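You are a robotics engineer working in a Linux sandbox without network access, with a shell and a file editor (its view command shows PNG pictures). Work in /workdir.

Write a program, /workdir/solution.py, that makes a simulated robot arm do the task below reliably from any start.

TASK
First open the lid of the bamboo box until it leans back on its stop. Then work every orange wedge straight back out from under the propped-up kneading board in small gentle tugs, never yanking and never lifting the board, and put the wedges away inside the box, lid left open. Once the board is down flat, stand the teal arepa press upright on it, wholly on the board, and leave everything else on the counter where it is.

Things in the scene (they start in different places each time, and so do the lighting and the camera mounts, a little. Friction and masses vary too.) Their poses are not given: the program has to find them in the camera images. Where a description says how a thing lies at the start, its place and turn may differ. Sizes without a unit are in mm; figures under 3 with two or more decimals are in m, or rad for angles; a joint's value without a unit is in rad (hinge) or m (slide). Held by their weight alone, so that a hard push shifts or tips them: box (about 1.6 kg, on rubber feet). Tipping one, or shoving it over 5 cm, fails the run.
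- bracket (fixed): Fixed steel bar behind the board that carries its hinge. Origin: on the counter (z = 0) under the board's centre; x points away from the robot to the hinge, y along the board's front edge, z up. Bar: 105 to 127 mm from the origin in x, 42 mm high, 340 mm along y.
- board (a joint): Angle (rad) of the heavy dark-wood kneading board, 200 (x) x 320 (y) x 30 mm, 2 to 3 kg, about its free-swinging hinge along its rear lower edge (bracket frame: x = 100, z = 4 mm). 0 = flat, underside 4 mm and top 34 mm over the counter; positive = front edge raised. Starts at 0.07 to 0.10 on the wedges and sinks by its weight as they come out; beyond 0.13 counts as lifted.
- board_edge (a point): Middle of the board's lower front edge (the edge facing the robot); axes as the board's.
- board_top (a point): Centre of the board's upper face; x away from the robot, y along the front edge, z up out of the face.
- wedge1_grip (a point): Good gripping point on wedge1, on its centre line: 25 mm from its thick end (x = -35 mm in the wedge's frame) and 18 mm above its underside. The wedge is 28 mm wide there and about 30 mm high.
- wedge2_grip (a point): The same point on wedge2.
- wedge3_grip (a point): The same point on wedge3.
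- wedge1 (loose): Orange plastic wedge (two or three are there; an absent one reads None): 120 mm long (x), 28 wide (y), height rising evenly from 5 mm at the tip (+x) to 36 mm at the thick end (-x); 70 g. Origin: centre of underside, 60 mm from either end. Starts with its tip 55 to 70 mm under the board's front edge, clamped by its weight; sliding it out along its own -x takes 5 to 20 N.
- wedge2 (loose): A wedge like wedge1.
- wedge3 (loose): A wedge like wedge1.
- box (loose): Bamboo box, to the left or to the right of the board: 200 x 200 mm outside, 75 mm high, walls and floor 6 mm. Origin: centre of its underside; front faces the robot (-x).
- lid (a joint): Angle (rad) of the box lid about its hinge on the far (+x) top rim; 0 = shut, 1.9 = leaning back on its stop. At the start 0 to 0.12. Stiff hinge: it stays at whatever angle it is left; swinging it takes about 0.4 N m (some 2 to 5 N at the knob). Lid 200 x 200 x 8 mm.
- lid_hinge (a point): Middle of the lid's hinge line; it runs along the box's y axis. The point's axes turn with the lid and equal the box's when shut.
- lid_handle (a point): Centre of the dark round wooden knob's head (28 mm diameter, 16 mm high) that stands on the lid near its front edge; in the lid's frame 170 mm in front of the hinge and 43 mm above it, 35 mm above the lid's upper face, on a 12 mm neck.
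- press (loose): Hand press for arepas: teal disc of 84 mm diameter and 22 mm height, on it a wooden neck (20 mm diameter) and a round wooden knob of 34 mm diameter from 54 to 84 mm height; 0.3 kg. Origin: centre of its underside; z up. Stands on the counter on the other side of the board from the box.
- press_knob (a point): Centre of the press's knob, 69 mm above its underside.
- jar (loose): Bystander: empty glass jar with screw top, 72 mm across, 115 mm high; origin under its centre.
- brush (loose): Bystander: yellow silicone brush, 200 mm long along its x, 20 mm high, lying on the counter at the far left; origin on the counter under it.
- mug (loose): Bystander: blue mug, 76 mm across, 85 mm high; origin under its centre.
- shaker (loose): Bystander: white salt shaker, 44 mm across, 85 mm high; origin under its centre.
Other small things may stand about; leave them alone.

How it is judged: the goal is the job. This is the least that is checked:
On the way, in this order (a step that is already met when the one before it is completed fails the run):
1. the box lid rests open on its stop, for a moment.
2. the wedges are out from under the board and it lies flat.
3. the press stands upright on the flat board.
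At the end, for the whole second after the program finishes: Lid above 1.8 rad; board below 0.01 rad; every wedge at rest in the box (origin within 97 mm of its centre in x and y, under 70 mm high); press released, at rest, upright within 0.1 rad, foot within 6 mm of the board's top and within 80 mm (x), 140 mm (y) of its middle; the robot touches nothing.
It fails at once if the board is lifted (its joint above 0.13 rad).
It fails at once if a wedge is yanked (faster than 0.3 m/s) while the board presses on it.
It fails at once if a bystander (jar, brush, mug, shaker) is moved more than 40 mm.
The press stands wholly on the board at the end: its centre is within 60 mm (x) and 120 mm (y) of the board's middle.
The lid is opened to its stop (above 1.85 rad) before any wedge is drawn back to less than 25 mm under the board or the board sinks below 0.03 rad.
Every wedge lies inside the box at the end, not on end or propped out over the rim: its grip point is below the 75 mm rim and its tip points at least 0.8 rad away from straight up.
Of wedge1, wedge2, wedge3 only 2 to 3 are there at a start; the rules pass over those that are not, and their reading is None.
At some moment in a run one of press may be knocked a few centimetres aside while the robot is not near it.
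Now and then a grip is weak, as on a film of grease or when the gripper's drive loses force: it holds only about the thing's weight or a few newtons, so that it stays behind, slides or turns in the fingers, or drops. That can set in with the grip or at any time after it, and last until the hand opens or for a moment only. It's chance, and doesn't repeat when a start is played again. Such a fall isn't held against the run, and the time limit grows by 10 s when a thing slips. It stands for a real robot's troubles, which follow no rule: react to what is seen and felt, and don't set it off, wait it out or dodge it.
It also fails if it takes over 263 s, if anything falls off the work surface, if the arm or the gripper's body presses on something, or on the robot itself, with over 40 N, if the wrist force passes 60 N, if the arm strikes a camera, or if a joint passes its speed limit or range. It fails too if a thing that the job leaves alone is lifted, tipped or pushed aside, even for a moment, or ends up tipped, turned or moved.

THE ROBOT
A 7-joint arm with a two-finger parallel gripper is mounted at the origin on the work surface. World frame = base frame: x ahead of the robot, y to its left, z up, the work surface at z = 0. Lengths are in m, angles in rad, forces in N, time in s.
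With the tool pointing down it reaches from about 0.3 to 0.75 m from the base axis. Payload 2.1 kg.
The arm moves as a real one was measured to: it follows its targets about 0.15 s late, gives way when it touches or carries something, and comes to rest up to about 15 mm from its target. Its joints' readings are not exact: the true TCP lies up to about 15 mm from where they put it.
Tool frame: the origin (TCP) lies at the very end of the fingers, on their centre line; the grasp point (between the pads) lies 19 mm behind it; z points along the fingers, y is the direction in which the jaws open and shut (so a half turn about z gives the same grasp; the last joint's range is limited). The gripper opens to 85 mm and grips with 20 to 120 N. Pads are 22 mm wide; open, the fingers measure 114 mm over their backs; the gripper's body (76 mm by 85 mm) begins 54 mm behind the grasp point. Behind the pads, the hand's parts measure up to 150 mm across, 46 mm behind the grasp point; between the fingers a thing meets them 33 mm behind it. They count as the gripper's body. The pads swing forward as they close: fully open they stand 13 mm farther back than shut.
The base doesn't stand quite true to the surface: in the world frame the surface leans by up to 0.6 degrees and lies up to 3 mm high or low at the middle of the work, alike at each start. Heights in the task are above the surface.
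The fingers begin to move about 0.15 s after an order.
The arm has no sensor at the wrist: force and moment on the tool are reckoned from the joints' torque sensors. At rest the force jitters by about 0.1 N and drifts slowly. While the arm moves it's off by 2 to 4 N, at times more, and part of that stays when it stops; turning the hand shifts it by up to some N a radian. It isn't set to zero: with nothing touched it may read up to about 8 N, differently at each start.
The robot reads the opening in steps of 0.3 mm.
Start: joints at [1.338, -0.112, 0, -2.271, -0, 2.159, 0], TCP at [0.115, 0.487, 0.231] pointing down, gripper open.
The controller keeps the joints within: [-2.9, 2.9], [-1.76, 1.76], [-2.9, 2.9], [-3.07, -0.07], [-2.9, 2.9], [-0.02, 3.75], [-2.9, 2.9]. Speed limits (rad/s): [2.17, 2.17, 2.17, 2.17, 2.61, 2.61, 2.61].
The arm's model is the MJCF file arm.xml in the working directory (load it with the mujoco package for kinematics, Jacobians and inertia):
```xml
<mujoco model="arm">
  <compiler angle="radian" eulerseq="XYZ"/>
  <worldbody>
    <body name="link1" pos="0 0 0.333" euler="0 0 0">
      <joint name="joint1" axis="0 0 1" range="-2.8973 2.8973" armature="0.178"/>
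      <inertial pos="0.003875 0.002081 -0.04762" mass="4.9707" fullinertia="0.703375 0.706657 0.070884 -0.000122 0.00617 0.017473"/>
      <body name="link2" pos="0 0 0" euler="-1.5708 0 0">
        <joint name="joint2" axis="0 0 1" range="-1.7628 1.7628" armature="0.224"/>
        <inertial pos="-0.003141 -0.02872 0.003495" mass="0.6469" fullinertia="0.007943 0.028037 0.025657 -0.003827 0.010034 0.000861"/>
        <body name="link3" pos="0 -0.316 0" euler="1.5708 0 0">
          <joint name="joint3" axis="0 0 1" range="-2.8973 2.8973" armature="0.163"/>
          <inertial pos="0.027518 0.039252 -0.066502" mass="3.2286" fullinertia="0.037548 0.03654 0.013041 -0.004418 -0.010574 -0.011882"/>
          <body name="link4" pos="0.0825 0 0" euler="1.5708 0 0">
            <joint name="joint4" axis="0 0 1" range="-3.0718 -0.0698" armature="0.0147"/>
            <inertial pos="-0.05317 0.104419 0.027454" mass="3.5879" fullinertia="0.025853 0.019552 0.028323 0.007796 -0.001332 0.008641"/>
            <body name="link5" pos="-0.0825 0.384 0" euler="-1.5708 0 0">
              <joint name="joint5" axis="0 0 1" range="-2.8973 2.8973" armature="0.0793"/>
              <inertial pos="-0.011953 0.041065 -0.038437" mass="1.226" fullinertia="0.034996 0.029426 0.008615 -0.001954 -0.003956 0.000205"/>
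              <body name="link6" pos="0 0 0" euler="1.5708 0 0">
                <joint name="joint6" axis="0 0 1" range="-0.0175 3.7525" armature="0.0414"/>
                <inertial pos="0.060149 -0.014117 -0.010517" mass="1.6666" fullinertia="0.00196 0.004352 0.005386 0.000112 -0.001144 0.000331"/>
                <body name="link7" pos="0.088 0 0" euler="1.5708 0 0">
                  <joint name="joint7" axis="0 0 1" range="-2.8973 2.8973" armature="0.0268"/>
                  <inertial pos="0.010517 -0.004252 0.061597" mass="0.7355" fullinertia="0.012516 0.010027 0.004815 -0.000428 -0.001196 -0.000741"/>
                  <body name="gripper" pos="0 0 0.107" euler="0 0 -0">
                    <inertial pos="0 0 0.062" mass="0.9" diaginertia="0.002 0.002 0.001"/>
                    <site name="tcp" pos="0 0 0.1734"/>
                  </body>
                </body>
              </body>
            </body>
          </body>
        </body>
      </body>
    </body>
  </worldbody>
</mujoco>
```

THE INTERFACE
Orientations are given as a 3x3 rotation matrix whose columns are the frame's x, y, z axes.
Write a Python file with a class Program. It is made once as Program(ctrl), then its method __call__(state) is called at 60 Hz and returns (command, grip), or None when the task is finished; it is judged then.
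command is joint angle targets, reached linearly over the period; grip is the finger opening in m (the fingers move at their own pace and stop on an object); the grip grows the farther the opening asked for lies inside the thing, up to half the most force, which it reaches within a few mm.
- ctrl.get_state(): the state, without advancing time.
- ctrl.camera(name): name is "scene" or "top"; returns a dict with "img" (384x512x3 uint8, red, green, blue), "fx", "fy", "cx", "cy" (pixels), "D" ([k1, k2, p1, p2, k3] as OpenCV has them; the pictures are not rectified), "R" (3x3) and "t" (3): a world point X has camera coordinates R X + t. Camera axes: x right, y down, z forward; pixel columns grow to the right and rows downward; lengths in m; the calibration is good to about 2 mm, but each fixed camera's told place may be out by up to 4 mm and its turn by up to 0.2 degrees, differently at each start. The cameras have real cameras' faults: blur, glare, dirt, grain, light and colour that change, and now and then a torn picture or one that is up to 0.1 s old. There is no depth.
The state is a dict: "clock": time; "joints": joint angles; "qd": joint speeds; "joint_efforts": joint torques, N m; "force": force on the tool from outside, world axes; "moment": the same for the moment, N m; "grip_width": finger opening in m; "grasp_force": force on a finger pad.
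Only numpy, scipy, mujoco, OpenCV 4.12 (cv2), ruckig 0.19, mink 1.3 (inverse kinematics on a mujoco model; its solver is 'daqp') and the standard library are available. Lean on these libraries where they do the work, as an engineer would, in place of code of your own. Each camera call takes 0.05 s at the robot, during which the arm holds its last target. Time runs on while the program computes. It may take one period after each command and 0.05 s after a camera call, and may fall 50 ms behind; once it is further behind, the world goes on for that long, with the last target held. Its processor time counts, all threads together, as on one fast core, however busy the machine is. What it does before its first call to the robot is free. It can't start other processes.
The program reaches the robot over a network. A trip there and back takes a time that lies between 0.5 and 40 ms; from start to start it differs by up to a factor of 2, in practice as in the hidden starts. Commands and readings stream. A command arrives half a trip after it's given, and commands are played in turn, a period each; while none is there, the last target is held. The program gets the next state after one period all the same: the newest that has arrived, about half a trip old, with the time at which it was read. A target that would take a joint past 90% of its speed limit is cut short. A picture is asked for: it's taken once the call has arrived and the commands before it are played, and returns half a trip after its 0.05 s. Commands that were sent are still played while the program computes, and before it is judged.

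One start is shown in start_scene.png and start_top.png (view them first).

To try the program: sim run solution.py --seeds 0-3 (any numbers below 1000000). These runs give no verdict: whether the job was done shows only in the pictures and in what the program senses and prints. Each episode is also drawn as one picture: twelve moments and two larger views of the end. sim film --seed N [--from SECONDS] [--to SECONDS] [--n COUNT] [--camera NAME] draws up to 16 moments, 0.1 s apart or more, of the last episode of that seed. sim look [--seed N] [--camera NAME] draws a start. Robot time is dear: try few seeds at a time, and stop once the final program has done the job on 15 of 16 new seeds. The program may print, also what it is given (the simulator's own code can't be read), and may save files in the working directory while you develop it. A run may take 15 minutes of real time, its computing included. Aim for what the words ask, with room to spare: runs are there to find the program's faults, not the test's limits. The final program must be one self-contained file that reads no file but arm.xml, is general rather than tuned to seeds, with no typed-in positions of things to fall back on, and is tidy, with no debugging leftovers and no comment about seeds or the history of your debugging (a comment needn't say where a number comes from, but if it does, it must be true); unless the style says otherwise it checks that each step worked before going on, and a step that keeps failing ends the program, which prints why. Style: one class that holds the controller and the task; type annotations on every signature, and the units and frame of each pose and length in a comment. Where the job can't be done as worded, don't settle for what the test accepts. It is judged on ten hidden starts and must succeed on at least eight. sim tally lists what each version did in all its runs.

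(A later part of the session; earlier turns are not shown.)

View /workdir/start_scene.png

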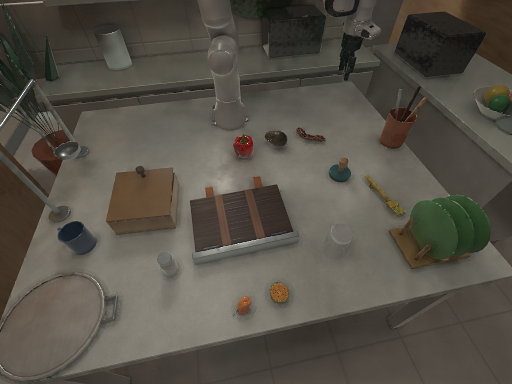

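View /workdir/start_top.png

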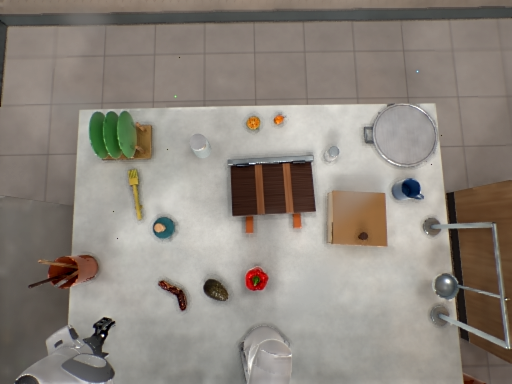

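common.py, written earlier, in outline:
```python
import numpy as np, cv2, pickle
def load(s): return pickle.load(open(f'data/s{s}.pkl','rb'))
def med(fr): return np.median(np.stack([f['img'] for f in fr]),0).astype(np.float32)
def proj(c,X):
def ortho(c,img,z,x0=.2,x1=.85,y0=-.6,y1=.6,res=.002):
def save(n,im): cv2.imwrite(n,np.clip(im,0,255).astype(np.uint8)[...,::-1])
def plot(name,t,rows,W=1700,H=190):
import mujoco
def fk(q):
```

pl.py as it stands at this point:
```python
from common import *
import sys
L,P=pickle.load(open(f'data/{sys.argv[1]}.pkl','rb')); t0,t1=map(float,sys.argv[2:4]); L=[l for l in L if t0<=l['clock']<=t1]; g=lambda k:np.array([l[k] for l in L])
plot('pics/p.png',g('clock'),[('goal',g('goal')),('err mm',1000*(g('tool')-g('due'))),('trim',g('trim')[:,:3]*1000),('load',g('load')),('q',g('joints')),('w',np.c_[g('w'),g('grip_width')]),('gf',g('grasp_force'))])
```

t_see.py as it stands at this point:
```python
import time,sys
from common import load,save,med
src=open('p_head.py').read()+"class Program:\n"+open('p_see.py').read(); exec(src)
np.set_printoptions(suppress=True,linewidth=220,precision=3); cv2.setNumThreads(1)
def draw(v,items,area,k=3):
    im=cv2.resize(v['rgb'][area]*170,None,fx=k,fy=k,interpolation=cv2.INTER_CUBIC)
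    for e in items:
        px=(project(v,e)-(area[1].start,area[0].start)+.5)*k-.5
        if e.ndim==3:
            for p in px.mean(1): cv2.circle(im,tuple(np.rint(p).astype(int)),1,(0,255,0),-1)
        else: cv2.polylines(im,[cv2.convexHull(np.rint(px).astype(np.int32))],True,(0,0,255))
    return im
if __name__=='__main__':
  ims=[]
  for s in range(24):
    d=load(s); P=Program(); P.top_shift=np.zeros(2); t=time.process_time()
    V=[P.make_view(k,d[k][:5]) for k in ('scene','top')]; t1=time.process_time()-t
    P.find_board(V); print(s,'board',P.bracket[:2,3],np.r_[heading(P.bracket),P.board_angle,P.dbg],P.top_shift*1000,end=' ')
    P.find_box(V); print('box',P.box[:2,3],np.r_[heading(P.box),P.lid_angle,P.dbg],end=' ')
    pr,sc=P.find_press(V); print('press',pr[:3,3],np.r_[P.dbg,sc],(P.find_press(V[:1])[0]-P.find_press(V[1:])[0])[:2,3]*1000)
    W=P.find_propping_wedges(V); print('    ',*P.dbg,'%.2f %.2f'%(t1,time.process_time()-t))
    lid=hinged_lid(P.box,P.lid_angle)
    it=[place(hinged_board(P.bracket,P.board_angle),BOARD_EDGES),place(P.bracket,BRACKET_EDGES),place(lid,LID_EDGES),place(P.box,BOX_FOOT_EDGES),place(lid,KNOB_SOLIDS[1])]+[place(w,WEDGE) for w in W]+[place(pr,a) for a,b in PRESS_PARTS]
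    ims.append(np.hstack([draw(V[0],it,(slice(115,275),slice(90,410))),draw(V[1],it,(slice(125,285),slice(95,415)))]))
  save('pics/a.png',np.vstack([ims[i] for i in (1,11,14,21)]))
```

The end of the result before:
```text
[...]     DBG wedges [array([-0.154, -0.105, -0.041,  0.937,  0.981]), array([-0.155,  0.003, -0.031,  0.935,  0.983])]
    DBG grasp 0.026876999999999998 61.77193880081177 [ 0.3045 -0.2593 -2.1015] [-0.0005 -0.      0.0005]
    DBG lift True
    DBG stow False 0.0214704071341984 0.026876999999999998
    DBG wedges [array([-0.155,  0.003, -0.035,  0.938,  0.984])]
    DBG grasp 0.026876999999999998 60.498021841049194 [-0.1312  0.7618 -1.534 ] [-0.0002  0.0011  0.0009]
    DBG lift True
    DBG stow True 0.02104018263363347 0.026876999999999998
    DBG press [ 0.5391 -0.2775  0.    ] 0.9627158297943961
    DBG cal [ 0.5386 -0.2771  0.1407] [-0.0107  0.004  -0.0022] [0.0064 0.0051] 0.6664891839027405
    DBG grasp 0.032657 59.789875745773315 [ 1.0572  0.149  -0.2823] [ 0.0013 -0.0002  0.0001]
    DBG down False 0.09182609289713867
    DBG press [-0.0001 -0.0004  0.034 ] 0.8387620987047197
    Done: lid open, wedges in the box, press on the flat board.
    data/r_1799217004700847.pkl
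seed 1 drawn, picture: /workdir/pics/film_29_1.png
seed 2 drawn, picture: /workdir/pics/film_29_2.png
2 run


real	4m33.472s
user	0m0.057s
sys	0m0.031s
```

```bash
cd /workdir; python pl.py r1 12 85; cat > lk.py <<'E'
from common import *
import sys
L,P=pickle.load(open(f'data/{sys.argv[1]}.pkl','rb')); P=[p for p in P if len(p['views'])==2]
if len(sys.argv)>2: P=[p for p in P if float(sys.argv[2])<=p['t']<=float(sys.argv[3])]
o=[]
for p in P:
    a,b=[v['rgb'].astype(np.float32)*170 for v in p['views']]
    im=cv2.resize(np.hstack([a[90:270,90:410],b[115:295,95:415]]),None,fx=1.55,fy=1.55,interpolation=cv2.INTER_CUBIC); cv2.putText(im,'%.0f'%p['t'],(5,20),0,.7,(255,0,0),2); o.append(im)
if len(o)%2: o.append(o[0]*0)
save('pics/a.png',np.vstack([np.hstack(o[i:i+2]) for i in range(0,len(o),2)]))
E
python lk.py r1
```

View /workdir/pics/a.png

View /workdir/pics/p.png

View /workdir/pics/film_29_2.png

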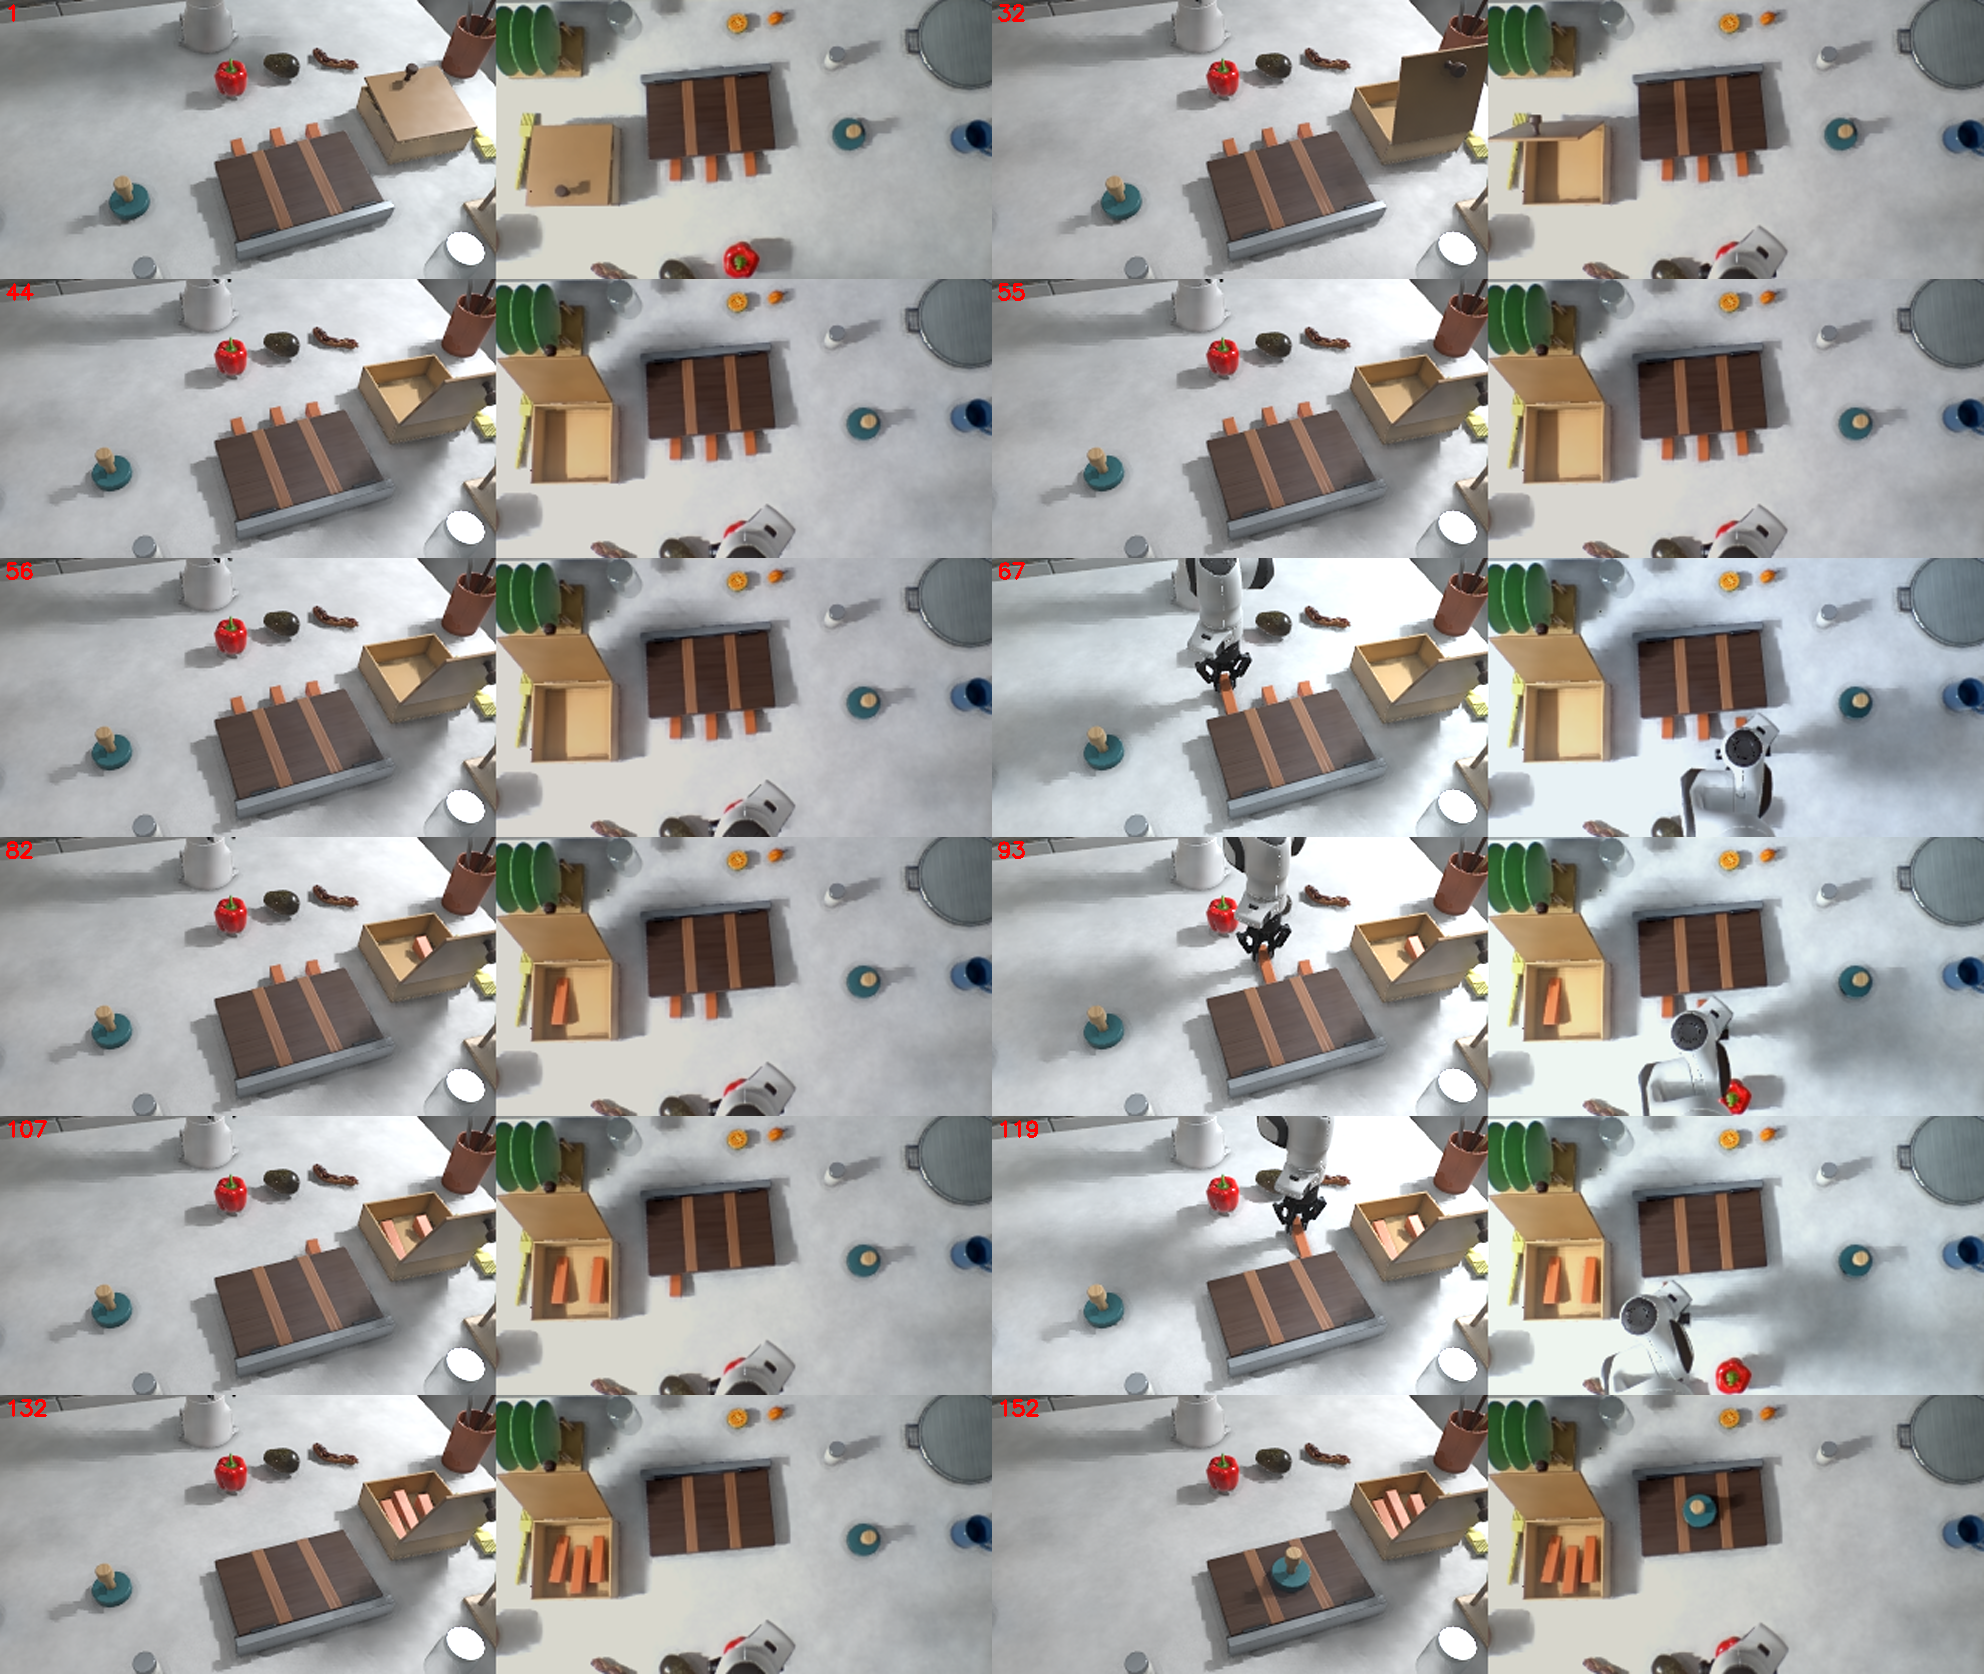

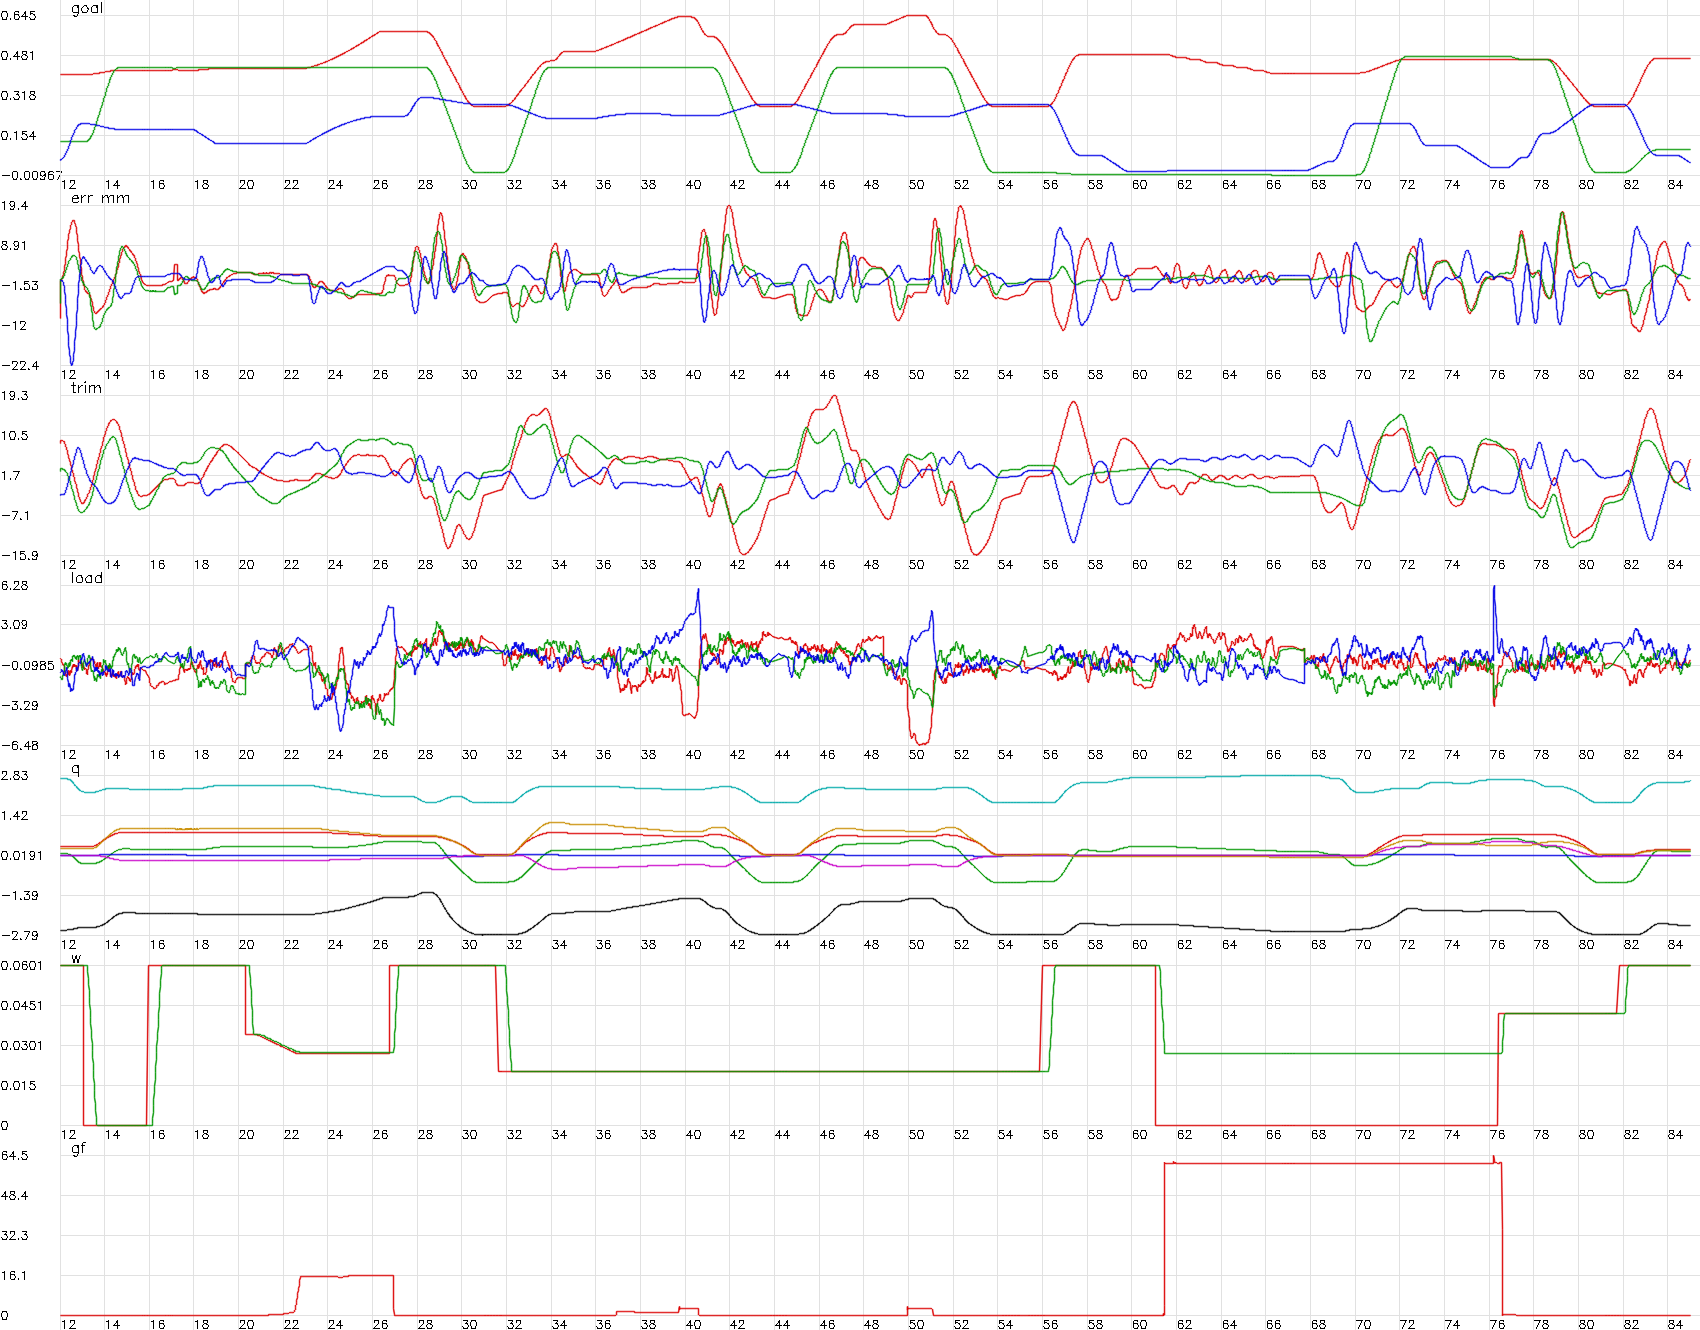

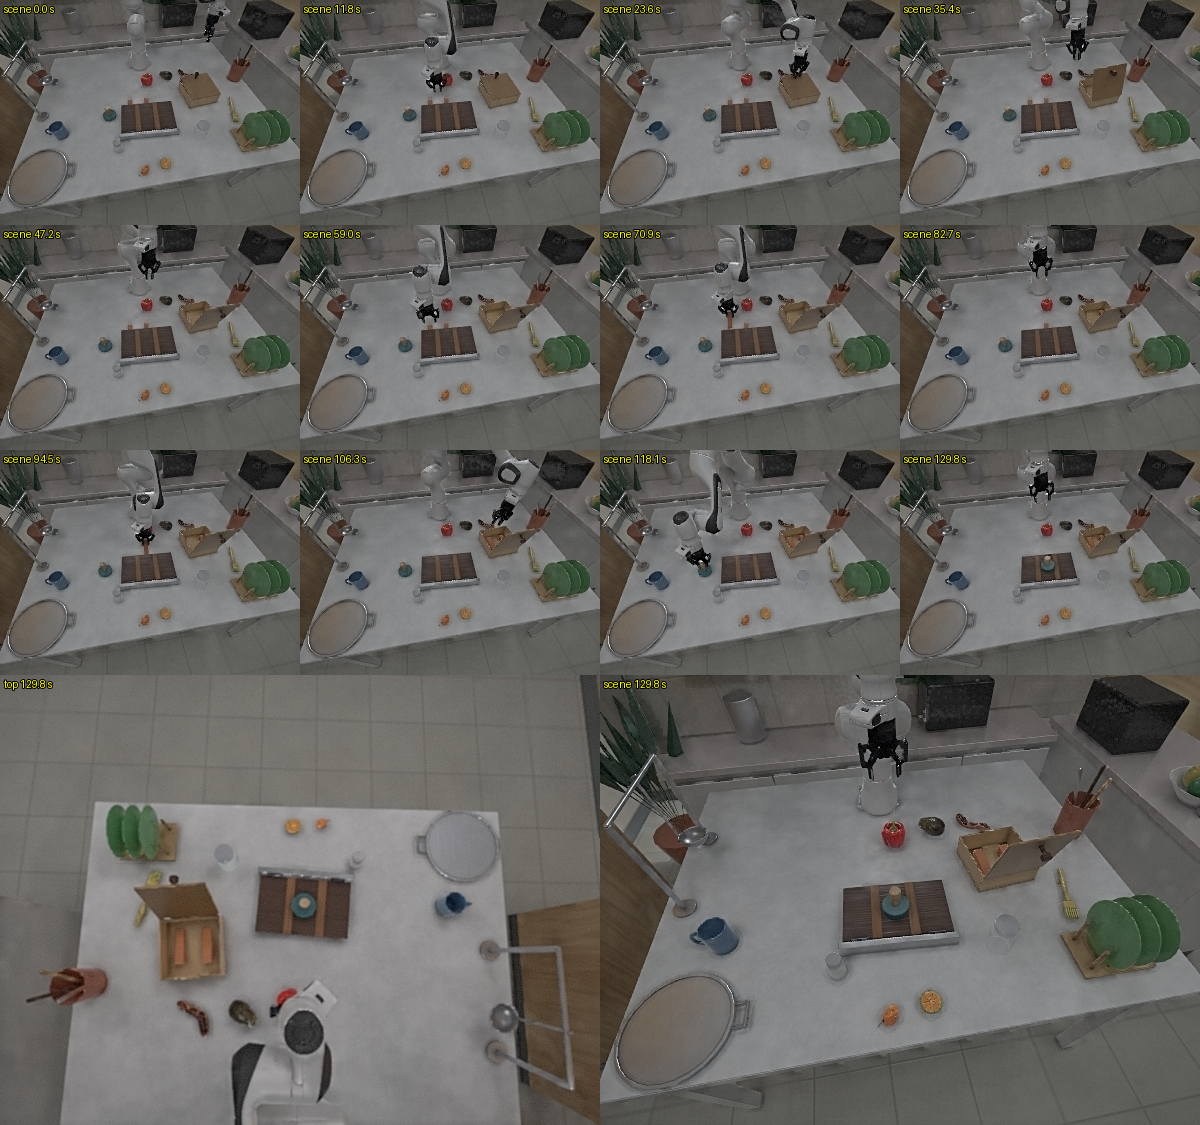

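```bash
cd /workdir; python - <<'E'
from common import *
for s in (1,2):
    L,P=pickle.load(open(f'data/r{s}.pkl','rb'))
    print([(round(l['clock'],1),round(l['grasp_force'],1),round(float(l['load'][0]),1)) for l in L[::9] if 35.5<l['clock']<43 and l['grasp_force']>0])
E
python pl.py r1 107 152
```

View /workdir/pics/p.png

```text
[(36.9, 1.3, 0.3), (37.1, 1.3, -2.1), (37.2, 1.3, -2.1), (37.4, 1.3, -1.8), (37.5, 1.3, -1.7), (37.7, 1.2, -1.8), (37.8, 1.2, -2.0), (38.0, 1.2, -1.8), (38.1, 1.1, -1.4), (38.3, 1.1, -0.3), (38.4, 1.1, -1.1), (38.6, 1.1, -1.4), (38.7, 1.0, -1.1), (38.9, 1.0, -1.0), (39.0, 1.0, -1.1), (39.2, 0.9, -1.1), (39.3, 0.9, -0.5), (39.5, 0.9, -1.1), (39.6, 0.9, -0.3), (39.8, 2.4, -1.8), (39.9, 2.5, -4.1), (40.1, 2.5, -4.0), (40.2, 2.5, -4.1), (40.4, 2.5, -4.3), (40.5, 2.6, -3.7)]
[(39.3, 0.4, -1.9), (39.4, 1.3, -3.6), (39.6, 1.3, -3.9), (39.7, 1.3, -3.9), (39.9, 1.3, -4.1), (40.0, 1.2, -4.2), (40.2, 1.2, -3.3), (40.3, 1.2, -3.4), (40.5, 1.1, -3.9), (40.6, 1.1, -4.2), (40.8, 1.1, -3.6), (40.9, 1.1, -3.1), (41.1, 1.0, -2.8), (41.2, 1.0, -3.1), (41.4, 1.0, -3.2), (41.5, 0.9, -2.3), (41.7, 0.9, -3.0), (41.8, 0.9, -2.9), (42.0, 0.9, -3.1), (42.1, 2.5, -4.6), (42.3, 2.5, -5.6), (42.4, 2.5, -5.6), (42.6, 2.5, -5.5), (42.7, 2.5, -5.5), (42.9, 2.5, -5.3)]
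```

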